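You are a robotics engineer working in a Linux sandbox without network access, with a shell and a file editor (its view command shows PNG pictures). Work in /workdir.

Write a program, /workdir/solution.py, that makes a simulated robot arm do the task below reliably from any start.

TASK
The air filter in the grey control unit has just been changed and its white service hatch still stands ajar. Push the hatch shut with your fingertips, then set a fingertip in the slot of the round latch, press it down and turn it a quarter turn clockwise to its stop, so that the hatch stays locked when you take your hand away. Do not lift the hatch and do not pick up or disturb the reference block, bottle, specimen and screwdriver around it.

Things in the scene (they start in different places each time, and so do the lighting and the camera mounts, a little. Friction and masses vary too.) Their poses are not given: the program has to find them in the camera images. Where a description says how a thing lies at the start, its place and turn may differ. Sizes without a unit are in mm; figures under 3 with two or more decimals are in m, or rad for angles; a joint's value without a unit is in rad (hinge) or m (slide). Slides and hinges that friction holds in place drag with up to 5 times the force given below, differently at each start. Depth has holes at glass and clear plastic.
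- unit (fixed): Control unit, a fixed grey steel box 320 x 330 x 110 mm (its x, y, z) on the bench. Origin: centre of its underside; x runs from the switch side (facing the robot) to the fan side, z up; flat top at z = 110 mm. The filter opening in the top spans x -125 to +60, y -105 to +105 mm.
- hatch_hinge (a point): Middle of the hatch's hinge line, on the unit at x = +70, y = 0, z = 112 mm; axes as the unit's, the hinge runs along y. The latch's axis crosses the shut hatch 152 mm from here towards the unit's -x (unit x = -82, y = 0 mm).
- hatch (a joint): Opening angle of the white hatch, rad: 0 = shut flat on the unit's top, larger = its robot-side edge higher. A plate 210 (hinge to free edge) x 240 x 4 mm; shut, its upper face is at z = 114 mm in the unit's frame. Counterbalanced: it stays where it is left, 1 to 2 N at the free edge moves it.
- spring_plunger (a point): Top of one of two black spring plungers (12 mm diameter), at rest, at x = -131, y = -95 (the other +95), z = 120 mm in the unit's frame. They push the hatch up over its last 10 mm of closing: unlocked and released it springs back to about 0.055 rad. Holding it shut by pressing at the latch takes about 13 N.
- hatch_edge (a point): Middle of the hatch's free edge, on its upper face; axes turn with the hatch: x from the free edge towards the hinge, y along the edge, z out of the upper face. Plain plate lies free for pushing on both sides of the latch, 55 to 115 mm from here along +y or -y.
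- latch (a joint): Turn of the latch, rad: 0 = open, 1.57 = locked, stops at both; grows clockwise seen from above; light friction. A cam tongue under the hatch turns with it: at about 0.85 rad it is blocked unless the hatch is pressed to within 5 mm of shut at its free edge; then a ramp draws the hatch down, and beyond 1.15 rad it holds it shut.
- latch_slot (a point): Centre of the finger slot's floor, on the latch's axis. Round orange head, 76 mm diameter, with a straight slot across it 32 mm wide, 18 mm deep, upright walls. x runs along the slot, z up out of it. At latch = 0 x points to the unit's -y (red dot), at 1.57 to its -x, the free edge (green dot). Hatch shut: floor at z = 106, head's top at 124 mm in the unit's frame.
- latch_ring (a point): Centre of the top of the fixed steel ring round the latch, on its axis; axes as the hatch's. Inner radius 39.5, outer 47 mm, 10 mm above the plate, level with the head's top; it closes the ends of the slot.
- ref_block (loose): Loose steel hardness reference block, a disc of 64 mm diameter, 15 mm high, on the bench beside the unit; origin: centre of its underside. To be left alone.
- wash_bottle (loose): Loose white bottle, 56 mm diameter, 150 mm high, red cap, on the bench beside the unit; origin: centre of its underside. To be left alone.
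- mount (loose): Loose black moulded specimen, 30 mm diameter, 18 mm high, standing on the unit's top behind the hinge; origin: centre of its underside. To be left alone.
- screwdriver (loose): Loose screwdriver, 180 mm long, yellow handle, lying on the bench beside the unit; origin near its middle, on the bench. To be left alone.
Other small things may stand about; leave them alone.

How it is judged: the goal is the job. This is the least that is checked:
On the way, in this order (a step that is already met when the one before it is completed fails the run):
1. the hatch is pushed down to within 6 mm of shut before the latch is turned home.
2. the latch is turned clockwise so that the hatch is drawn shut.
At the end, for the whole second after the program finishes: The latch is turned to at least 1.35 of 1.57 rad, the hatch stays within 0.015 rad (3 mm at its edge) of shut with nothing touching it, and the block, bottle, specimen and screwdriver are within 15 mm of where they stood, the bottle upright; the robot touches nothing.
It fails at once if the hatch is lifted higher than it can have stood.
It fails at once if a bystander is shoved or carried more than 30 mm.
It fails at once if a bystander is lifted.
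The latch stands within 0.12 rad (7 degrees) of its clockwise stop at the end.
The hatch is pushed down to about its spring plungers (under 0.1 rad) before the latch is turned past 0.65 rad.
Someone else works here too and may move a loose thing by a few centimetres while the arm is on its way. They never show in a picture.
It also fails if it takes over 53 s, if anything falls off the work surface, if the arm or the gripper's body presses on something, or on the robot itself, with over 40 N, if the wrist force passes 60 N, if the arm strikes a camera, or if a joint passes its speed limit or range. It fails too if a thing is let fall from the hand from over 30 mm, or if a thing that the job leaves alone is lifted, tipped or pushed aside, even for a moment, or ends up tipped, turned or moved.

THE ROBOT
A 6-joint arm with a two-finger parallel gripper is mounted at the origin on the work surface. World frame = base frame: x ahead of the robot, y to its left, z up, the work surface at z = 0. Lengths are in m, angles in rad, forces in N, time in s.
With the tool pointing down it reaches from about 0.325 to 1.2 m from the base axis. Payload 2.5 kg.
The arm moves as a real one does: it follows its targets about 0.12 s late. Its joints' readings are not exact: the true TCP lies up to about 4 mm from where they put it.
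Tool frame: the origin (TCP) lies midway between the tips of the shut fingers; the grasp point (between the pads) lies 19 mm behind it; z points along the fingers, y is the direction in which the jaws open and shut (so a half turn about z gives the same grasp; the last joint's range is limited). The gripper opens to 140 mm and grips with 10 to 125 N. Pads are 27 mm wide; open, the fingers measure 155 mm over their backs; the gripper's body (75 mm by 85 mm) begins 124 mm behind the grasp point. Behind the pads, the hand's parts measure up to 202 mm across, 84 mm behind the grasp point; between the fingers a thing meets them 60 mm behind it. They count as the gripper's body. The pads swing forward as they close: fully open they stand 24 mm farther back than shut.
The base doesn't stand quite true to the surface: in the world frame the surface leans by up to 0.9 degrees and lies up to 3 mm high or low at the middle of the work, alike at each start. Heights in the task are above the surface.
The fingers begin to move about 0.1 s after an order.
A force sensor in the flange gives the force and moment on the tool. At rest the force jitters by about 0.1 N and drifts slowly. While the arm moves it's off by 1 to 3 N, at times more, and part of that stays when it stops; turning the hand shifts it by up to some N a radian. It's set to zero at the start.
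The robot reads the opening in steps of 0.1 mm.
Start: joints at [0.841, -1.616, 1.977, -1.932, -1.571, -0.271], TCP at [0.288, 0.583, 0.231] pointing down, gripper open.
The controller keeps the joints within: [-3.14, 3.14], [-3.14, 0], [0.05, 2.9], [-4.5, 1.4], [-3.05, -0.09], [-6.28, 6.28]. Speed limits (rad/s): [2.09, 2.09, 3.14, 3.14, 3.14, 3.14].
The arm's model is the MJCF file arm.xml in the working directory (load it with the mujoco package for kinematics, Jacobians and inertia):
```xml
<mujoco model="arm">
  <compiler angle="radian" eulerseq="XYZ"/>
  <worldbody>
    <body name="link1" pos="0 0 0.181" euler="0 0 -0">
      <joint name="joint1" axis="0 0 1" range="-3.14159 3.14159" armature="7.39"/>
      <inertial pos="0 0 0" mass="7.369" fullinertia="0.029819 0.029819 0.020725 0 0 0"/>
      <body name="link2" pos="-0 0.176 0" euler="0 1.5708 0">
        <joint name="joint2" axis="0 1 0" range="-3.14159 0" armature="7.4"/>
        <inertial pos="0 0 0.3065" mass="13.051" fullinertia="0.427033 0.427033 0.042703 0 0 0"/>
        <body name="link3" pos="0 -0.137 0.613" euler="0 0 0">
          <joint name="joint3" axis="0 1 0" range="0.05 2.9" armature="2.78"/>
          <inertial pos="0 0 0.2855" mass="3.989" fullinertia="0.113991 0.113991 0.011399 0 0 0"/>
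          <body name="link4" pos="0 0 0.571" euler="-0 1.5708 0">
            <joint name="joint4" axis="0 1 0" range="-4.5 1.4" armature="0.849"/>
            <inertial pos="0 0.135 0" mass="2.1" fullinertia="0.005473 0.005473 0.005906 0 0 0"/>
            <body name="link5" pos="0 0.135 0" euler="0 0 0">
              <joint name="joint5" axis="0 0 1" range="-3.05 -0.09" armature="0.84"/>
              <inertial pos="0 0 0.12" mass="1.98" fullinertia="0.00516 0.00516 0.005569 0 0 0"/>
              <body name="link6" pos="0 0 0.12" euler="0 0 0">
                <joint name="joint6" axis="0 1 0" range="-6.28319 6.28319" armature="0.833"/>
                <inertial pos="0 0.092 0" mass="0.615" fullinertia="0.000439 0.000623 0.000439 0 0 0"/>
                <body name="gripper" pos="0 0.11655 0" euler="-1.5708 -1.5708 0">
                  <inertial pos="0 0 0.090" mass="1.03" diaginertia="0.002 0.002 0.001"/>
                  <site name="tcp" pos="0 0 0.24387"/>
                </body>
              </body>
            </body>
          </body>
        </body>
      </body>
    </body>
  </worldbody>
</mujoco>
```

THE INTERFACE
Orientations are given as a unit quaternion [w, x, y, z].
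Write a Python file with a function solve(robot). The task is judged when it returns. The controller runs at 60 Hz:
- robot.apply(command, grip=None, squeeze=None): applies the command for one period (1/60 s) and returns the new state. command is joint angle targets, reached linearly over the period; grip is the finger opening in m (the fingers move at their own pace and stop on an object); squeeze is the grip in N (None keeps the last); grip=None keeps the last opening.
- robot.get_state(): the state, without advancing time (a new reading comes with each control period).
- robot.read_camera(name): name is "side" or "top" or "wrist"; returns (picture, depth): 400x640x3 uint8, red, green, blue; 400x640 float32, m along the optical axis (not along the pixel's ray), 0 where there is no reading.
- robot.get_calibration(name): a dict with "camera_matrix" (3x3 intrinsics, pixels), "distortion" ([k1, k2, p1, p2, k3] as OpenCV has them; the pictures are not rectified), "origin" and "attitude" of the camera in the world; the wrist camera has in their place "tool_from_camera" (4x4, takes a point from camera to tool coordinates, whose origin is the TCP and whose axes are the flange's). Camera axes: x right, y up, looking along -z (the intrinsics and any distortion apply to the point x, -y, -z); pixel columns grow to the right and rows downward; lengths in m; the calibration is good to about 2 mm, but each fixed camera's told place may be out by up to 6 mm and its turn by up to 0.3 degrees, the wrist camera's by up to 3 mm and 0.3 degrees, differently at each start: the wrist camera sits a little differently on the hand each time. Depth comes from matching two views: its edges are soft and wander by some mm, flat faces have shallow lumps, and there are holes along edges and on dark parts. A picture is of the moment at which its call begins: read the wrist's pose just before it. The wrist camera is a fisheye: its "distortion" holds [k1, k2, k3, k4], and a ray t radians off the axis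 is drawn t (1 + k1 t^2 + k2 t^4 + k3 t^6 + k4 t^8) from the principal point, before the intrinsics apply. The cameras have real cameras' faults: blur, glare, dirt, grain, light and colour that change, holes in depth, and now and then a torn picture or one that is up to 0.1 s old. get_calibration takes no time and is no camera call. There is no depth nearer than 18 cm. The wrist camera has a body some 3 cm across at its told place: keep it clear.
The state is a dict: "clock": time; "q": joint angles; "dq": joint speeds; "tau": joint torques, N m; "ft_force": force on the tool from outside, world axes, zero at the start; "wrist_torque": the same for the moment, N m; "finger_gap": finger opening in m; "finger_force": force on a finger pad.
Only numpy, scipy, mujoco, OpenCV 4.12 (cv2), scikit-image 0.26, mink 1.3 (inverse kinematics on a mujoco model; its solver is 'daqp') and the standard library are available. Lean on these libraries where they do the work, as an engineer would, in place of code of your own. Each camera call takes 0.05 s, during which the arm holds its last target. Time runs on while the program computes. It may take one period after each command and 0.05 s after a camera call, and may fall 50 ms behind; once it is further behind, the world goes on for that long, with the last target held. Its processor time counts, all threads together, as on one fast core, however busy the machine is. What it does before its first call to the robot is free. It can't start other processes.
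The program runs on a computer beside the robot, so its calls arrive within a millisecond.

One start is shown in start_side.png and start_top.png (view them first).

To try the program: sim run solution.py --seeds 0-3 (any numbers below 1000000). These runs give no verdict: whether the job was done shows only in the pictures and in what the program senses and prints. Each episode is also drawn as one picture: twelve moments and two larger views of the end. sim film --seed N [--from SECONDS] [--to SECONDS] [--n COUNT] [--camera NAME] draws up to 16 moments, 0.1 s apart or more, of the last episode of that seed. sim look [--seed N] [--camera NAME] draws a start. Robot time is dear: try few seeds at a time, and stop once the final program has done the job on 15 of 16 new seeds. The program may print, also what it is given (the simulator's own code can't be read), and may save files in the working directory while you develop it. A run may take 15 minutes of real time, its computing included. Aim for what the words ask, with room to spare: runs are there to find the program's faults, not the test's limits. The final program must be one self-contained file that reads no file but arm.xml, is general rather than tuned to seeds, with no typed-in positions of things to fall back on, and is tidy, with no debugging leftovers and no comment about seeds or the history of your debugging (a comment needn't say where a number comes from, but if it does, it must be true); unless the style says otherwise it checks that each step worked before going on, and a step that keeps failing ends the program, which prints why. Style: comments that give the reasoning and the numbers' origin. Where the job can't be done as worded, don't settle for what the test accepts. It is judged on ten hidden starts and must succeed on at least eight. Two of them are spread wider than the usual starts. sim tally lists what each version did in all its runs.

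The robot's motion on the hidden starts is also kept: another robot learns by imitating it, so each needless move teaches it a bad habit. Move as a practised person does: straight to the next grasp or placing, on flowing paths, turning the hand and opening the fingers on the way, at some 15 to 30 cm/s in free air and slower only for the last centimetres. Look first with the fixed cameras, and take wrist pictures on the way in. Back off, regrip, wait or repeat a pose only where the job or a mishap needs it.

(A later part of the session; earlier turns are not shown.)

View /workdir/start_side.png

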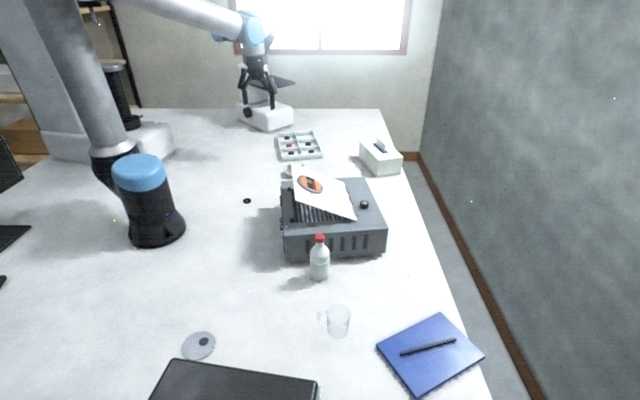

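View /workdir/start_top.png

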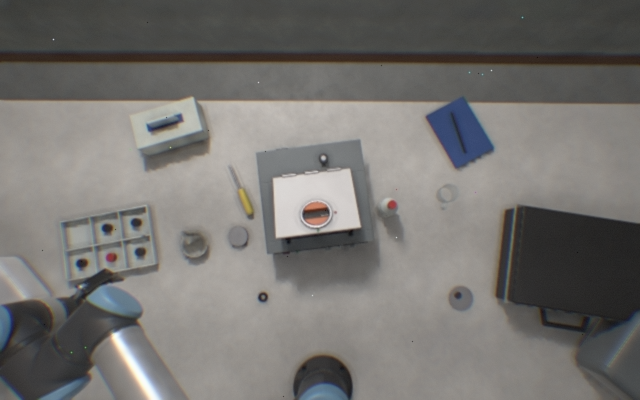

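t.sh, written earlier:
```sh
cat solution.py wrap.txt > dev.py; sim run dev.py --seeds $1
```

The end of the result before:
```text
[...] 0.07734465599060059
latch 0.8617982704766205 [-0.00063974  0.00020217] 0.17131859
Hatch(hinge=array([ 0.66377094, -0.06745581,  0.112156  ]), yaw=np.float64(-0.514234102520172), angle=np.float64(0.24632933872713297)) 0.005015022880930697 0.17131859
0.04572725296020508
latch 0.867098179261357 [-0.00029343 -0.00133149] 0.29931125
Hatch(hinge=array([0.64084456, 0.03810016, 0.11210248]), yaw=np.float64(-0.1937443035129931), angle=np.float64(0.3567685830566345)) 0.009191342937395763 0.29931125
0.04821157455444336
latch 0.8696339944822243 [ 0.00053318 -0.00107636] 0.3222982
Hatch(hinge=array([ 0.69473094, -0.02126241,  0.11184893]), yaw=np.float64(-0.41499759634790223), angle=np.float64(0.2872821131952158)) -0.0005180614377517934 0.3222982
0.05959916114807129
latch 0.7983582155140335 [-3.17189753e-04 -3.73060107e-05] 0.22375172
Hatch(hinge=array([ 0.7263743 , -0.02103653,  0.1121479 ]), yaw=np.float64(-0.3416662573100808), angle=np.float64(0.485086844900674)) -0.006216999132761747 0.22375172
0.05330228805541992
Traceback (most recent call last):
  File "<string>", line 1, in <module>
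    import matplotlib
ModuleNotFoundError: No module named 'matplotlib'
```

```bash
cd /workdir; sh t.sh 0-1; ls pics; cat > lg.py <<'E'
import pickle,sys,numpy as np,mujoco,cv2
m=mujoco.MjModel.from_xml_path('arm.xml');D=mujoco.MjData(m)
def fk(q):
    D.qpos[:]=q;mujoco.mj_kinematics(m,D);R=D.site_xmat[0];return np.r_[D.site_xpos[0]*1000,np.arctan2(R[3],R[0])]
if __name__=='__main__':
  log,pics=pickle.load(open(sys.argv[1],'rb'))
  t0,t1,n=float(sys.argv[2]),float(sys.argv[3]),int(sys.argv[4])
  for c,g,s in log[::n]:
    if t0<=s['clock']<=t1:
        a,b=fk(c),fk(s['q'])
        print('%.2f p %.1f %.1f %.1f h %.3f | lag %.1f %.1f %.1f %.3f | F %.1f %.1f %.1f T %.2f %.2f %.3f | gap %.1f ff %.1f'%(s['clock'],*b,*(a-b),*s['ft_force'],*s['wrist_torque'],s['finger_gap']*1e3,s['finger_force']))
  w=[cv2.resize(p[2][0][120:340,190:450,::-1],None,fx=2,fy=2,interpolation=cv2.INTER_CUBIC) for p in pics if p[0]=='wrist']
  while len(w)%3: w.append(w[0]*0)
  cv2.imwrite('pics/w.png',np.vstack([np.hstack(w[i:i+3]) for i in range(0,len(w),3)]))
E
```

```text
seed 0: ran (14.13 s, 0.07 s of it while the program computed)
  peaks (forces smoothed over 0.04 s; joint_speed as a share of its limit): {'wrist_N': 36.98, 'joint_speed': 0.31}
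  printed:
    latch 0.8617982704766205 [-0.00063974  0.00020217] 0.17131859
    Hatch(hinge=array([ 0.66377094, -0.06745581,  0.112156  ]), yaw=np.float64(-0.514234102520172), angle=np.float64(0.24632933872713297)) 0.005015022880930697 0.17131859
    shut z 0.11522640716430224 0.1141559986560848 4.4833
    latch 0.9565026734096289 [-0.00294715 -0.00322299] 0.22009376
    floor -0.008149843930392142 7.6333
    turned 1.686649335543931 11.4167
    data/r_48448.pkl
seed 1: ran (14.22 s, 0.07 s of it while the program computed)
  peaks (forces smoothed over 0.04 s; joint_speed as a share of its limit): {'wrist_N': 36.65, 'joint_speed': 0.36}
  printed:
    latch 0.9073195662820107 [-0.00114708  0.0018518 ] 0.16099729
    Hatch(hinge=array([0.61962348, 0.07671502, 0.11234456]), yaw=np.float64(0.6066370039143236), angle=np.float64(0.30509369504927536)) 0.002864827001045289 0.16099729
    shut z 0.11480395612794697 0.11434456295379193 4.75
    latch 0.9610841660531261 [-0.0017191  -0.00965097] 0.1601632
    floor -0.0073842771712535615 7.7833
    turned 1.6477254851659722 11.5
    data/r_86367.pkl
seed 0 drawn, picture: /workdir/pics/film_8_0.png
seed 1 drawn, picture: /workdir/pics/film_8_1.png
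2 run
a.png
b.png
film_8_0.png
film_8_1.png
w.png
```

```bash
cd /workdir; python3 lg.py data/r_86367.pkl 2.5 13 4
```

View /workdir/pics/w.png

View /workdir/pics/film_8_1.png

```text
2.53 p 506.3 14.3 222.5 h 2.012 | lag 10.2 -28.4 -1.8 0.005 | F 1.2 5.9 0.3 T 0.02 -0.02 -0.048 | gap 0.0 ff 0.0
2.60 p 512.9 -3.1 221.5 h 2.015 | lag 10.0 -28.3 -2.9 0.002 | F 1.3 5.6 0.4 T 0.03 0.00 -0.049 | gap 0.0 ff 0.0
2.67 p 519.3 -20.6 219.8 h 2.016 | lag 9.4 -28.2 -4.8 0.001 | F 2.0 4.7 2.0 T 0.04 -0.02 -0.045 | gap 0.0 ff 0.0
2.73 p 525.4 -38.0 217.0 h 2.016 | lag 8.1 -26.7 -8.3 0.000 | F 1.4 3.8 1.5 T -0.00 -0.04 -0.033 | gap 0.0 ff 0.0
2.80 p 530.7 -54.4 212.0 h 2.016 | lag 5.0 -21.5 -12.7 0.000 | F 2.4 3.4 2.4 T -0.12 -0.12 -0.052 | gap 0.0 ff 0.0
2.87 p 534.1 -67.8 204.5 h 2.016 | lag 1.4 -13.6 -15.4 0.000 | F 3.1 3.8 1.0 T -0.21 -0.13 -0.066 | gap 0.0 ff 0.0
2.93 p 535.2 -76.5 195.0 h 2.016 | lag -0.7 -6.9 -14.2 0.000 | F 1.6 2.9 1.3 T -0.19 -0.09 -0.033 | gap 0.0 ff 0.0
3.00 p 534.8 -81.0 186.3 h 2.016 | lag -2.0 -3.6 -11.0 0.001 | F 1.4 3.1 -0.7 T -0.10 -0.04 -0.043 | gap 0.0 ff 0.0
3.07 p 533.5 -83.3 179.3 h 2.016 | lag -2.6 -2.5 -10.3 0.000 | F 1.5 4.2 0.5 T 0.01 -0.03 -0.041 | gap 0.0 ff 0.0
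3.13 p 532.0 -85.0 172.9 h 2.016 | lag -2.7 -2.1 -10.2 0.000 | F 1.6 4.5 1.2 T 0.05 0.00 -0.046 | gap 0.0 ff 0.0
3.20 p 530.4 -86.3 166.6 h 2.016 | lag -2.6 -1.8 -10.3 0.000 | F 3.3 4.2 -0.2 T 0.05 -0.01 -0.058 | gap -0.0 ff 0.0
3.27 p 528.8 -87.4 160.2 h 2.016 | lag -2.3 -1.5 -10.4 0.000 | F 2.0 4.3 -0.0 T 0.03 0.02 -0.035 | gap -0.0 ff 0.1
3.33 p 527.4 -88.4 153.8 h 2.016 | lag -2.0 -1.3 -10.6 0.000 | F 1.0 4.4 -0.4 T 0.00 -0.00 -0.037 | gap -0.0 ff 0.0
3.40 p 526.3 -89.2 147.3 h 2.016 | lag -1.7 -1.1 -10.6 0.000 | F 2.3 3.6 1.6 T 0.09 -0.08 -0.051 | gap -0.0 ff 0.3
3.47 p 525.3 -89.9 140.7 h 2.016 | lag -1.3 -0.8 -9.8 0.000 | F 3.0 4.5 1.5 T 0.15 -0.20 -0.041 | gap -0.0 ff 0.4
3.53 p 524.5 -90.4 134.8 h 2.016 | lag -0.8 -0.4 -6.5 0.000 | F 1.7 4.6 -0.7 T -0.03 -0.19 -0.058 | gap -0.0 ff 0.3
3.60 p 523.9 -90.6 130.7 h 2.016 | lag -0.2 -0.2 -3.3 0.000 | F 3.0 4.1 -1.1 T -0.01 -0.16 -0.057 | gap -0.0 ff 0.2
3.67 p 523.8 -90.7 128.4 h 2.016 | lag -0.0 -0.1 -2.1 0.000 | F 2.0 4.5 0.1 T 0.04 -0.08 -0.027 | gap -0.0 ff 0.3
3.73 p 523.7 -90.8 127.1 h 2.016 | lag 0.0 -0.0 -1.7 0.000 | F 1.8 4.6 0.0 T 0.05 0.14 -0.060 | gap 0.0 ff 0.3
3.80 p 523.7 -90.8 126.0 h 2.016 | lag 0.0 -0.0 -1.6 0.000 | F 2.0 5.0 0.0 T -0.02 0.14 -0.065 | gap 0.0 ff 0.3
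3.87 p 523.8 -90.9 125.0 h 2.016 | lag 0.0 0.0 -1.7 0.000 | F -0.6 5.5 2.8 T 0.18 0.81 -0.073 | gap 0.0 ff 1.7
3.93 p 523.7 -90.9 124.0 h 2.016 | lag 0.0 0.1 -1.7 0.000 | F -1.4 5.3 4.5 T 0.20 1.11 -0.080 | gap 0.0 ff 2.1
4.00 p 523.7 -90.9 123.1 h 2.016 | lag 0.0 0.1 -1.7 0.000 | F -2.1 5.3 5.4 T 0.13 1.39 -0.070 | gap 0.0 ff 2.6
4.07 p 523.7 -90.9 122.1 h 2.016 | lag 0.0 0.1 -1.8 0.000 | F -2.4 5.7 6.5 T 0.13 1.69 -0.079 | gap 0.0 ff 3.1
4.13 p 523.7 -90.9 121.1 h 2.016 | lag 0.1 0.1 -1.8 0.000 | F -3.2 4.8 6.9 T 0.10 1.97 -0.089 | gap 0.0 ff 3.5
4.20 p 523.7 -91.0 120.1 h 2.016 | lag 0.1 0.1 -1.8 0.000 | F -4.2 4.3 8.2 T 0.10 2.24 -0.052 | gap 0.0 ff 4.0
4.27 p 523.7 -91.0 119.1 h 2.016 | lag 0.1 0.2 -1.7 0.000 | F -4.8 4.6 9.2 T 0.11 2.49 -0.055 | gap 0.0 ff 4.4
4.33 p 523.6 -91.0 118.2 h 2.016 | lag 0.1 0.2 -1.7 0.000 | F -6.0 4.9 10.3 T 0.16 2.76 -0.045 | gap 0.0 ff 4.9
4.40 p 523.6 -91.0 117.3 h 2.016 | lag 0.1 0.2 -1.6 0.000 | F -6.9 4.9 11.1 T 0.19 2.99 -0.054 | gap 0.0 ff 5.4
4.47 p 523.6 -91.0 116.5 h 2.016 | lag 0.1 0.2 -1.6 0.000 | F -7.2 4.7 11.4 T 0.20 3.20 -0.062 | gap 0.0 ff 5.8
4.53 p 523.7 -91.1 115.7 h 2.016 | lag 0.1 0.2 -1.5 0.000 | F -10.6 6.3 18.8 T 0.84 4.55 -0.068 | gap 0.0 ff 9.6
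4.60 p 523.7 -91.1 115.2 h 2.016 | lag 0.1 0.2 -1.3 -0.000 | F -14.0 7.9 26.0 T 1.50 5.91 -0.049 | gap 0.0 ff 13.0
4.67 p 523.7 -91.1 114.9 h 2.016 | lag 0.0 0.2 -1.0 -0.000 | F -16.7 8.7 29.7 T 1.86 6.69 -0.063 | gap 0.0 ff 14.8
4.73 p 523.8 -91.1 114.8 h 2.016 | lag 0.0 0.3 -0.9 -0.000 | F -17.4 9.0 30.7 T 1.92 6.94 -0.056 | gap 0.0 ff 15.4
4.85 p 523.8 -91.1 114.8 h 2.016 | lag -0.0 0.3 0.2 -0.000 | F -16.2 8.8 29.0 T 1.77 6.65 -0.063 | gap 0.0 ff 14.5
4.92 p 523.7 -91.1 115.4 h 2.016 | lag 0.0 0.3 3.3 0.000 | F -11.9 6.4 19.6 T 0.95 4.98 -0.069 | gap 0.0 ff 10.2
4.98 p 523.6 -90.9 117.5 h 2.016 | lag -0.1 0.8 8.1 0.000 | F -3.4 1.0 7.6 T -0.56 1.69 -0.039 | gap 0.0 ff 4.0
5.05 p 523.5 -90.5 122.6 h 2.016 | lag -0.9 2.9 12.4 0.000 | F 1.3 0.9 1.6 T -1.09 -0.08 -0.049 | gap 0.0 ff 1.4
5.12 p 523.0 -88.7 130.0 h 2.016 | lag -2.2 6.3 13.2 0.000 | F 2.7 3.5 -0.2 T -0.07 -0.04 -0.047 | gap 0.0 ff 0.0
5.18 p 521.8 -84.8 138.0 h 2.016 | lag -3.8 10.7 9.9 0.000 | F 2.4 3.1 1.3 T -0.13 -0.06 -0.053 | gap 0.0 ff 0.0
5.25 p 519.7 -78.4 144.3 h 2.017 | lag -5.0 13.6 5.3 0.000 | F 2.1 4.0 -0.8 T -0.09 -0.04 -0.049 | gap 0.0 ff 0.0
5.32 p 516.9 -70.2 147.9 h 2.017 | lag -5.4 14.8 1.9 0.000 | F 1.9 3.6 1.7 T -0.01 -0.05 -0.065 | gap 0.0 ff 0.0
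5.38 p 513.7 -61.1 149.3 h 2.017 | lag -5.5 15.2 0.4 0.000 | F 1.9 3.0 -0.7 T -0.00 -0.02 -0.039 | gap 0.0 ff 0.0
5.45 p 510.4 -51.7 149.6 h 2.017 | lag -5.5 15.2 -0.6 0.000 | F 2.4 3.2 -0.2 T 0.02 -0.01 -0.036 | gap 0.0 ff 0.0
5.52 p 507.1 -42.3 149.3 h 2.017 | lag -5.4 14.9 -2.7 0.000 | F 2.5 4.1 1.6 T 0.05 -0.01 -0.061 | gap 0.0 ff 0.0
5.58 p 504.0 -33.2 147.7 h 2.017 | lag -4.5 12.3 -6.5 0.000 | F 2.1 4.4 0.9 T 0.13 0.03 -0.027 | gap 0.0 ff 0.0
5.65 p 501.4 -25.7 143.9 h 2.017 | lag -2.5 6.6 -8.2 -0.000 | F 2.3 5.3 -0.8 T 0.20 0.05 -0.040 | gap 0.0 ff 0.0
5.72 p 499.9 -21.4 139.1 h 2.018 | lag -1.0 2.6 -5.9 -0.000 | F 1.2 4.6 -1.1 T 0.15 0.04 -0.040 | gap 0.0 ff 0.0
5.78 p 499.0 -19.6 135.3 h 2.018 | lag -0.2 0.7 -2.5 -0.000 | F 2.4 4.0 -0.8 T 0.09 0.02 -0.045 | gap 0.0 ff 0.0
5.85 p 498.7 -19.0 133.5 h 2.017 | lag 0.1 0.1 -0.7 -0.000 | F 2.0 3.9 -0.2 T 0.04 0.01 -0.042 | gap 0.0 ff 0.0
5.92 p 498.7 -18.9 133.0 h 2.017 | lag 0.1 0.0 -0.2 -0.000 | F 1.6 3.8 0.1 T 0.05 0.00 -0.039 | gap 0.0 ff 0.0
5.98 p 498.8 -18.8 132.8 h 2.017 | lag 0.0 -0.0 -0.0 -0.000 | F 1.3 3.9 0.4 T 0.04 -0.01 -0.019 | gap 0.0 ff 0.0
6.10 p 498.8 -18.9 132.8 h 2.017 | lag -0.0 0.0 -0.9 -0.000 | F 1.4 4.3 0.9 T 0.03 -0.02 -0.047 | gap 0.0 ff 0.0
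6.17 p 498.9 -18.9 132.3 h 2.017 | lag -0.1 0.0 -1.6 -0.000 | F 1.3 3.6 0.4 T 0.03 -0.00 -0.034 | gap 0.0 ff 0.0
6.23 p 498.9 -18.9 131.4 h 2.017 | lag -0.0 0.0 -1.9 -0.000 | F 1.3 4.8 0.2 T 0.06 -0.01 -0.035 | gap 0.0 ff 0.0
6.30 p 498.9 -18.9 130.2 h 2.017 | lag -0.0 0.0 -1.9 -0.000 | F 1.3 4.5 -0.1 T 0.02 0.00 -0.040 | gap 0.0 ff 0.0
6.37 p 498.8 -18.9 129.0 h 2.017 | lag -0.0 0.0 -2.0 0.000 | F 1.1 4.0 -0.4 T 0.03 -0.00 -0.034 | gap 0.0 ff 0.0
6.43 p 498.8 -18.9 127.8 h 2.017 | lag -0.0 0.0 -2.0 -0.000 | F 2.1 5.2 0.6 T 0.04 0.00 -0.033 | gap 0.0 ff 0.0
6.50 p 498.8 -18.9 126.5 h 2.017 | lag -0.0 0.0 -2.0 -0.000 | F 2.6 3.7 0.2 T 0.04 -0.01 -0.036 | gap 0.0 ff 0.0
6.57 p 498.8 -18.9 125.3 h 2.017 | lag -0.0 0.0 -2.0 0.000 | F 2.7 5.0 0.2 T 0.03 -0.02 -0.045 | gap 0.0 ff 0.0
6.63 p 498.8 -18.9 124.1 h 2.017 | lag -0.0 0.0 -2.0 0.000 | F 3.0 4.4 0.5 T 0.03 -0.01 -0.057 | gap 0.0 ff 0.0
6.70 p 498.8 -18.8 122.9 h 2.017 | lag 0.0 -0.0 -2.0 -0.000 | F 1.6 3.7 0.9 T 0.02 0.00 -0.046 | gap 0.0 ff 0.0
6.77 p 498.8 -18.9 121.7 h 2.017 | lag -0.0 0.0 -1.9 -0.000 | F 2.2 3.8 1.0 T 0.05 0.00 -0.046 | gap 0.0 ff 0.0
6.83 p 498.8 -18.8 120.4 h 2.017 | lag 0.0 -0.0 -2.0 -0.000 | F 2.2 4.8 -0.2 T 0.04 -0.03 -0.055 | gap 0.0 ff 0.0
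6.90 p 498.8 -18.9 119.2 h 2.017 | lag -0.0 0.0 -2.0 -0.000 | F 2.4 4.5 -0.0 T 0.02 -0.02 -0.057 | gap 0.0 ff 0.0
6.97 p 498.8 -18.9 118.0 h 2.017 | lag -0.0 0.0 -2.0 -0.000 | F 2.8 4.7 1.2 T 0.03 -0.01 -0.065 | gap 0.0 ff 0.0
7.03 p 498.9 -18.9 116.8 h 2.017 | lag -0.0 0.0 -2.0 -0.000 | F 2.8 4.2 1.7 T 0.02 0.09 -0.060 | gap 0.0 ff 0.8
7.10 p 498.9 -18.9 115.7 h 2.017 | lag -0.1 0.0 -2.0 -0.000 | F 0.3 4.5 4.5 T 0.24 0.65 -0.062 | gap 0.0 ff 2.0
7.17 p 498.9 -18.9 114.6 h 2.017 | lag -0.1 0.0 -1.8 -0.000 | F -0.6 5.1 5.4 T 0.31 0.91 -0.055 | gap 0.0 ff 2.6
7.23 p 498.9 -18.9 113.6 h 2.017 | lag -0.1 0.0 -1.8 -0.000 | F -1.0 4.6 6.7 T 0.40 1.14 -0.050 | gap 0.0 ff 3.2
7.30 p 499.0 -18.9 112.6 h 2.017 | lag -0.1 0.1 -1.7 -0.000 | F -2.1 4.9 7.5 T 0.48 1.33 -0.050 | gap 0.0 ff 3.8
7.37 p 499.0 -18.9 111.7 h 2.017 | lag -0.1 0.1 -1.7 -0.000 | F -2.7 5.2 9.9 T 0.56 1.56 -0.050 | gap 0.0 ff 4.3
7.43 p 499.0 -18.9 110.9 h 2.017 | lag -0.2 0.1 -1.6 -0.000 | F -2.8 5.9 10.6 T 0.64 1.71 -0.033 | gap 0.0 ff 4.8
7.50 p 499.0 -18.9 110.1 h 2.017 | lag -0.2 0.0 -1.6 -0.000 | F -3.7 6.4 11.6 T 0.76 1.88 -0.055 | gap 0.0 ff 5.3
7.57 p 499.0 -18.9 109.4 h 2.017 | lag -0.2 0.0 -1.5 -0.000 | F -4.4 6.5 12.1 T 0.86 2.02 -0.051 | gap 0.0 ff 5.7
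7.63 p 499.0 -18.9 108.7 h 2.017 | lag -0.2 0.0 -1.5 -0.000 | F -3.8 7.0 12.8 T 0.95 2.16 -0.082 | gap 0.0 ff 6.2
7.70 p 499.1 -18.9 108.0 h 2.017 | lag -0.2 0.0 -1.5 -0.000 | F -3.8 6.7 13.9 T 1.07 2.29 -0.082 | gap 0.0 ff 6.6
7.77 p 499.1 -18.9 107.5 h 2.017 | lag -0.3 0.1 -1.4 -0.000 | F -7.6 8.5 22.4 T 1.63 3.64 -0.076 | gap 0.0 ff 10.6
7.83 p 499.2 -18.9 107.2 h 2.017 | lag -0.4 0.1 -1.1 -0.000 | F -10.5 9.6 26.9 T 1.99 4.63 -0.073 | gap 0.0 ff 13.0
7.90 p 499.3 -18.9 107.1 h 2.017 | lag -0.4 0.1 -1.0 -0.000 | F -0.8 13.6 24.4 T 3.49 0.95 -0.086 | gap 2.2 ff 12.3
7.97 p 500.9 -18.9 107.8 h 2.017 | lag -2.0 0.1 -1.7 -0.000 | F 14.8 11.5 14.7 T 2.92 -3.97 -0.072 | gap 15.1 ff 6.6
8.03 p 501.0 -18.9 107.9 h 2.018 | lag -2.2 0.1 -1.8 -0.000 | F 14.1 11.6 14.8 T 2.98 -3.92 -0.069 | gap 15.8 ff 7.0
8.10 p 501.0 -18.9 107.8 h 2.018 | lag -2.2 0.1 -1.7 -0.000 | F 13.8 11.8 15.4 T 2.99 -3.82 -0.075 | gap 15.8 ff 7.2
8.17 p 501.0 -18.9 107.8 h 2.018 | lag -2.2 0.1 -1.8 -0.000 | F 13.7 12.0 15.2 T 3.00 -3.82 -0.091 | gap 15.8 ff 7.2
8.23 p 501.0 -18.9 107.8 h 2.018 | lag -2.2 0.1 -1.8 -0.000 | F 13.9 12.1 15.0 T 3.00 -3.80 -0.075 | gap 15.8 ff 7.2
8.30 p 501.0 -18.9 107.8 h 2.018 | lag -2.2 0.1 -1.7 -0.000 | F 13.7 11.8 15.4 T 3.01 -3.80 -0.076 | gap 15.8 ff 7.2
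8.37 p 501.0 -18.9 107.8 h 2.018 | lag -2.2 0.1 -1.7 -0.000 | F 13.4 11.8 15.6 T 3.00 -3.79 -0.072 | gap 15.8 ff 7.2
8.43 p 501.0 -18.9 107.8 h 2.018 | lag -2.2 0.1 -1.8 -0.000 | F 13.8 12.3 15.2 T 3.00 -3.81 -0.083 | gap 15.8 ff 7.2
8.55 p 501.0 -18.9 107.8 h 2.016 | lag -2.1 0.2 -1.8 -0.034 | F 13.6 11.9 15.7 T 2.89 -3.82 -0.053 | gap 15.8 ff 7.2
8.62 p 501.1 -19.1 107.8 h 1.996 | lag -2.0 0.4 -1.9 -0.060 | F 10.7 8.2 14.9 T 1.29 -3.01 0.061 | gap 15.9 ff 8.2
8.68 p 501.1 -19.1 107.8 h 1.959 | lag -1.9 0.5 -1.9 -0.070 | F 9.3 7.4 16.0 T 1.30 -2.40 0.125 | gap 15.9 ff 10.1
8.75 p 501.1 -19.1 107.6 h 1.916 | lag -1.8 0.5 -1.9 -0.074 | F 7.5 7.1 18.3 T 1.12 -1.62 0.114 | gap 15.9 ff 10.3
8.82 p 501.2 -19.1 107.5 h 1.870 | lag -1.7 0.6 -1.8 -0.075 | F 4.8 5.3 20.2 T 0.93 -0.92 0.134 | gap 16.0 ff 10.7
8.88 p 501.2 -19.1 107.5 h 1.824 | lag -1.7 0.6 -1.8 -0.075 | F 2.9 4.8 21.2 T 0.76 -0.28 0.130 | gap 16.0 ff 11.0
8.95 p 501.1 -19.1 107.4 h 1.778 | lag -1.7 0.6 -1.7 -0.075 | F 1.3 5.1 21.2 T 0.67 0.20 0.119 | gap 16.0 ff 11.3
9.02 p 501.1 -19.1 107.4 h 1.731 | lag -1.6 0.6 -1.7 -0.075 | F 0.6 3.3 21.9 T 0.52 0.65 0.133 | gap 16.0 ff 11.6
9.08 p 501.0 -19.1 107.3 h 1.684 | lag -1.6 0.6 -1.7 -0.075 | F 0.3 3.0 23.4 T 0.49 1.01 0.102 | gap 16.0 ff 11.8
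9.15 p 501.0 -19.1 107.3 h 1.638 | lag -1.5 0.6 -1.6 -0.075 | F -1.0 3.2 25.2 T 0.45 1.34 0.129 | gap 16.0 ff 12.0
9.22 p 500.9 -19.1 107.3 h 1.591 | lag -1.5 0.6 -1.6 -0.075 | F -2.0 3.7 25.2 T 0.44 1.58 0.144 | gap 16.0 ff 12.1
9.28 p 500.8 -19.1 107.3 h 1.544 | lag -1.5 0.6 -1.5 -0.075 | F -2.8 4.1 24.5 T 0.39 1.79 0.164 | gap 16.0 ff 12.2
9.35 p 500.7 -19.1 107.3 h 1.498 | lag -1.4 0.6 -1.5 -0.075 | F -3.9 2.4 24.9 T 0.36 1.95 0.153 | gap 16.0 ff 12.2
9.42 p 500.6 -19.1 107.3 h 1.451 | lag -1.4 0.6 -1.5 -0.075 | F -4.2 2.8 24.0 T 0.33 2.09 0.165 | gap 16.0 ff 12.2
9.48 p 500.6 -19.1 107.3 h 1.404 | lag -1.4 0.6 -1.5 -0.075 | F -3.9 2.3 24.4 T 0.34 2.17 0.154 | gap 16.0 ff 12.2
9.55 p 500.5 -19.1 107.3 h 1.358 | lag -1.4 0.6 -1.4 -0.075 | F -4.1 3.4 25.0 T 0.43 2.28 0.155 | gap 16.0 ff 12.2
9.62 p 500.4 -19.1 107.3 h 1.311 | lag -1.3 0.5 -1.4 -0.075 | F -5.3 2.9 25.4 T 0.54 2.31 0.171 | gap 16.0 ff 12.2
9.68 p 500.3 -19.1 107.3 h 1.264 | lag -1.3 0.5 -1.4 -0.075 | F -4.2 2.2 24.5 T 0.64 2.31 0.144 | gap 16.0 ff 12.1
9.75 p 500.2 -19.1 107.3 h 1.218 | lag -1.3 0.5 -1.3 -0.075 | F -5.6 3.0 25.4 T 0.76 2.31 0.177 | gap 16.0 ff 12.0
9.82 p 500.1 -19.0 107.3 h 1.171 | lag -1.3 0.4 -1.3 -0.075 | F -4.9 2.8 24.7 T 0.91 2.29 0.176 | gap 16.0 ff 11.9
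9.88 p 500.0 -19.0 107.3 h 1.124 | lag -1.3 0.4 -1.3 -0.075 | F -5.5 2.9 23.3 T 1.00 2.23 0.153 | gap 16.0 ff 11.7
9.95 p 499.9 -19.0 107.3 h 1.078 | lag -1.2 0.4 -1.3 -0.076 | F -5.5 1.7 22.3 T 0.72 2.21 0.146 | gap 16.0 ff 11.5
10.02 p 499.8 -19.0 107.3 h 1.031 | lag -1.2 0.4 -1.3 -0.076 | F -5.4 3.7 22.8 T 1.06 2.18 0.164 | gap 16.0 ff 11.7
10.08 p 499.7 -19.0 107.3 h 0.984 | lag -1.2 0.3 -1.3 -0.076 | F -4.3 3.3 24.0 T 1.31 2.22 0.163 | gap 16.0 ff 11.9
10.15 p 499.6 -19.0 107.3 h 0.938 | lag -1.2 0.3 -1.3 -0.076 | F -5.4 3.9 25.2 T 1.53 2.28 0.179 | gap 16.0 ff 12.0
10.22 p 499.5 -18.9 107.3 h 0.891 | lag -1.2 0.3 -1.2 -0.068 | F -5.2 3.2 23.6 T 1.65 2.20 0.163 | gap 16.0 ff 12.1
10.28 p 499.4 -18.9 107.3 h 0.850 | lag -1.2 0.2 -1.2 -0.044 | F -5.1 4.1 23.4 T 1.87 2.07 0.169 | gap 16.0 ff 11.9
10.35 p 499.3 -18.8 107.3 h 0.823 | lag -1.2 0.2 -1.2 -0.033 | F -5.3 4.4 23.2 T 1.97 1.82 0.155 | gap 16.0 ff 11.7
10.42 p 499.3 -18.8 107.3 h 0.802 | lag -1.2 0.2 -1.2 -0.029 | F -4.8 5.3 22.2 T 2.01 1.63 0.169 | gap 16.0 ff 11.6
10.48 p 499.2 -18.8 107.4 h 0.784 | lag -1.3 0.2 -1.3 -0.028 | F -3.6 5.7 23.0 T 2.10 1.44 0.171 | gap 16.0 ff 11.5
10.55 p 499.2 -18.8 107.4 h 0.767 | lag -1.3 0.2 -1.3 -0.027 | F -3.8 5.5 21.3 T 2.10 1.29 0.181 | gap 16.0 ff 11.5
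10.62 p 499.1 -18.7 107.4 h 0.750 | lag -1.3 0.2 -1.3 -0.027 | F -2.7 5.7 20.9 T 2.14 1.16 0.178 | gap 16.0 ff 11.5
10.68 p 499.1 -18.7 107.4 h 0.734 | lag -1.3 0.2 -1.3 -0.027 | F -3.9 4.8 21.4 T 2.15 1.09 0.158 | gap 16.0 ff 11.5
10.75 p 499.1 -18.7 107.4 h 0.717 | lag -1.3 0.2 -1.3 -0.027 | F -3.0 5.5 21.2 T 2.20 0.99 0.172 | gap 16.0 ff 11.5
10.82 p 499.0 -18.7 107.4 h 0.700 | lag -1.4 0.2 -1.4 -0.027 | F -3.1 6.2 21.5 T 2.23 0.91 0.173 | gap 16.0 ff 11.6
10.88 p 499.0 -18.6 107.4 h 0.684 | lag -1.4 0.2 -1.4 -0.027 | F -2.1 5.6 21.5 T 2.27 0.83 0.153 | gap 16.0 ff 11.6
10.95 p 499.0 -18.6 107.4 h 0.667 | lag -1.4 0.2 -1.4 -0.027 | F -2.7 6.3 21.6 T 2.29 0.77 0.165 | gap 16.0 ff 11.6
11.02 p 498.9 -18.6 107.4 h 0.650 | lag -1.4 0.2 -1.4 -0.027 | F -2.6 6.1 21.5 T 2.33 0.69 0.185 | gap 16.0 ff 11.7
11.08 p 498.9 -18.5 107.4 h 0.634 | lag -1.4 0.2 -1.4 -0.027 | F -3.4 6.4 22.3 T 2.36 0.64 0.183 | gap 16.0 ff 11.7
11.15 p 498.9 -18.5 107.4 h 0.617 | lag -1.5 0.2 -1.4 -0.027 | F -2.3 5.8 20.5 T 2.40 0.58 0.180 | gap 16.0 ff 11.8
11.22 p 498.8 -18.4 107.4 h 0.600 | lag -1.5 0.2 -1.4 -0.027 | F -2.7 6.1 22.0 T 2.46 0.50 0.175 | gap 16.0 ff 11.8
11.28 p 498.8 -18.4 107.4 h 0.584 | lag -1.5 0.2 -1.4 -0.027 | F -2.5 5.7 21.5 T 2.51 0.45 0.147 | gap 16.0 ff 11.9
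11.35 p 498.8 -18.4 107.4 h 0.567 | lag -1.5 0.1 -1.4 -0.027 | F -1.5 6.7 20.8 T 2.49 0.31 0.287 | gap 16.0 ff 13.1
11.42 p 498.7 -18.4 107.4 h 0.550 | lag -1.5 0.2 -1.4 -0.027 | F -2.3 5.6 21.1 T 2.24 0.50 0.462 | gap 16.0 ff 16.0
11.48 p 498.7 -18.4 107.3 h 0.534 | lag -1.5 0.2 -1.4 -0.027 | F -2.7 4.5 21.5 T 2.01 0.56 0.712 | gap 16.0 ff 19.7
11.60 p 498.6 -18.4 107.3 h 0.510 | lag -1.4 0.2 -1.4 -0.008 | F -3.2 4.8 21.1 T 1.83 0.55 1.010 | gap 15.9 ff 25.0
11.67 p 498.6 -18.4 107.3 h 0.505 | lag -1.4 0.2 -1.4 -0.003 | F -8.5 2.4 24.9 T 1.81 2.51 0.101 | gap 13.8 ff 12.4
11.73 p 498.1 -17.6 107.0 h 0.504 | lag -0.9 -0.5 -1.1 -0.001 | F -10.6 16.6 30.2 T 6.75 3.56 0.030 | gap 1.1 ff 15.4
11.80 p 498.2 -17.8 107.1 h 0.503 | lag -1.0 -0.3 -1.2 -0.001 | F -8.4 11.4 24.9 T 4.42 2.32 0.024 | gap 0.3 ff 12.8
11.87 p 498.2 -17.9 107.1 h 0.503 | lag -1.0 -0.3 -1.2 -0.001 | F -8.5 11.7 25.2 T 4.44 2.33 0.021 | gap 0.3 ff 13.0
11.93 p 498.2 -17.8 107.1 h 0.503 | lag -1.0 -0.3 -0.3 -0.000 | F -7.8 11.3 24.6 T 4.39 2.16 0.021 | gap 0.3 ff 12.7
12.00 p 498.1 -17.9 107.6 h 0.503 | lag -0.9 -0.3 3.0 -0.000 | F -2.3 7.3 14.5 T 3.15 0.36 -0.039 | gap 0.2 ff 8.1
12.07 p 497.7 -18.0 109.7 h 0.502 | lag -0.6 -0.1 8.0 -0.000 | F -1.8 -1.2 -1.7 T -0.00 0.01 0.001 | gap 0.0 ff 0.0
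12.13 p 497.0 -18.1 114.3 h 0.502 | lag 0.2 -0.1 13.1 -0.000 | F -2.4 -0.4 -2.3 T -0.01 0.03 0.018 | gap 0.0 ff 0.0
12.20 p 497.0 -18.1 122.0 h 0.502 | lag 0.2 -0.1 15.3 -0.000 | F -2.6 0.3 -0.4 T 0.01 0.00 0.007 | gap 0.0 ff 0.0
12.27 p 497.1 -18.1 131.3 h 0.502 | lag 0.1 -0.0 16.0 0.000 | F -2.3 0.3 -1.2 T 0.00 0.01 0.010 | gap 0.0 ff 0.0
12.33 p 497.2 -18.2 141.2 h 0.502 | lag -0.0 0.0 16.1 -0.000 | F -1.2 -1.7 -0.6 T 0.01 0.03 -0.007 | gap 0.0 ff 0.0
12.40 p 497.3 -18.2 151.2 h 0.502 | lag -0.1 0.0 16.2 -0.000 | F -1.9 -1.3 0.7 T -0.00 0.02 0.004 | gap 0.0 ff 0.0
12.47 p 497.3 -18.2 161.1 h 0.502 | lag -0.1 0.0 15.3 -0.000 | F -2.6 0.2 0.8 T -0.01 0.01 -0.004 | gap 0.0 ff 0.0
12.53 p 497.4 -18.2 170.6 h 0.502 | lag -0.2 0.1 12.0 -0.000 | F -2.7 -0.7 0.9 T 0.01 0.01 -0.001 | gap 0.0 ff 0.0
12.60 p 497.5 -18.3 178.2 h 0.502 | lag -0.3 0.1 7.3 -0.000 | F -2.8 0.1 1.3 T 0.00 -0.00 -0.018 | gap 0.0 ff 0.0
12.67 p 497.5 -18.3 183.0 h 0.502 | lag -0.3 0.1 2.9 -0.000 | F -2.4 -0.1 2.0 T 0.01 0.00 -0.010 | gap 0.0 ff 0.0
12.73 p 497.5 -18.3 185.1 h 0.502 | lag -0.3 0.1 0.8 -0.000 | F -2.9 -0.8 1.0 T 0.01 0.00 -0.000 | gap 0.0 ff 0.0
12.80 p 497.3 -18.2 185.7 h 0.502 | lag -0.2 0.1 0.2 -0.000 | F -2.9 -0.4 -0.1 T -0.00 0.01 0.006 | gap 0.0 ff 0.0
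```

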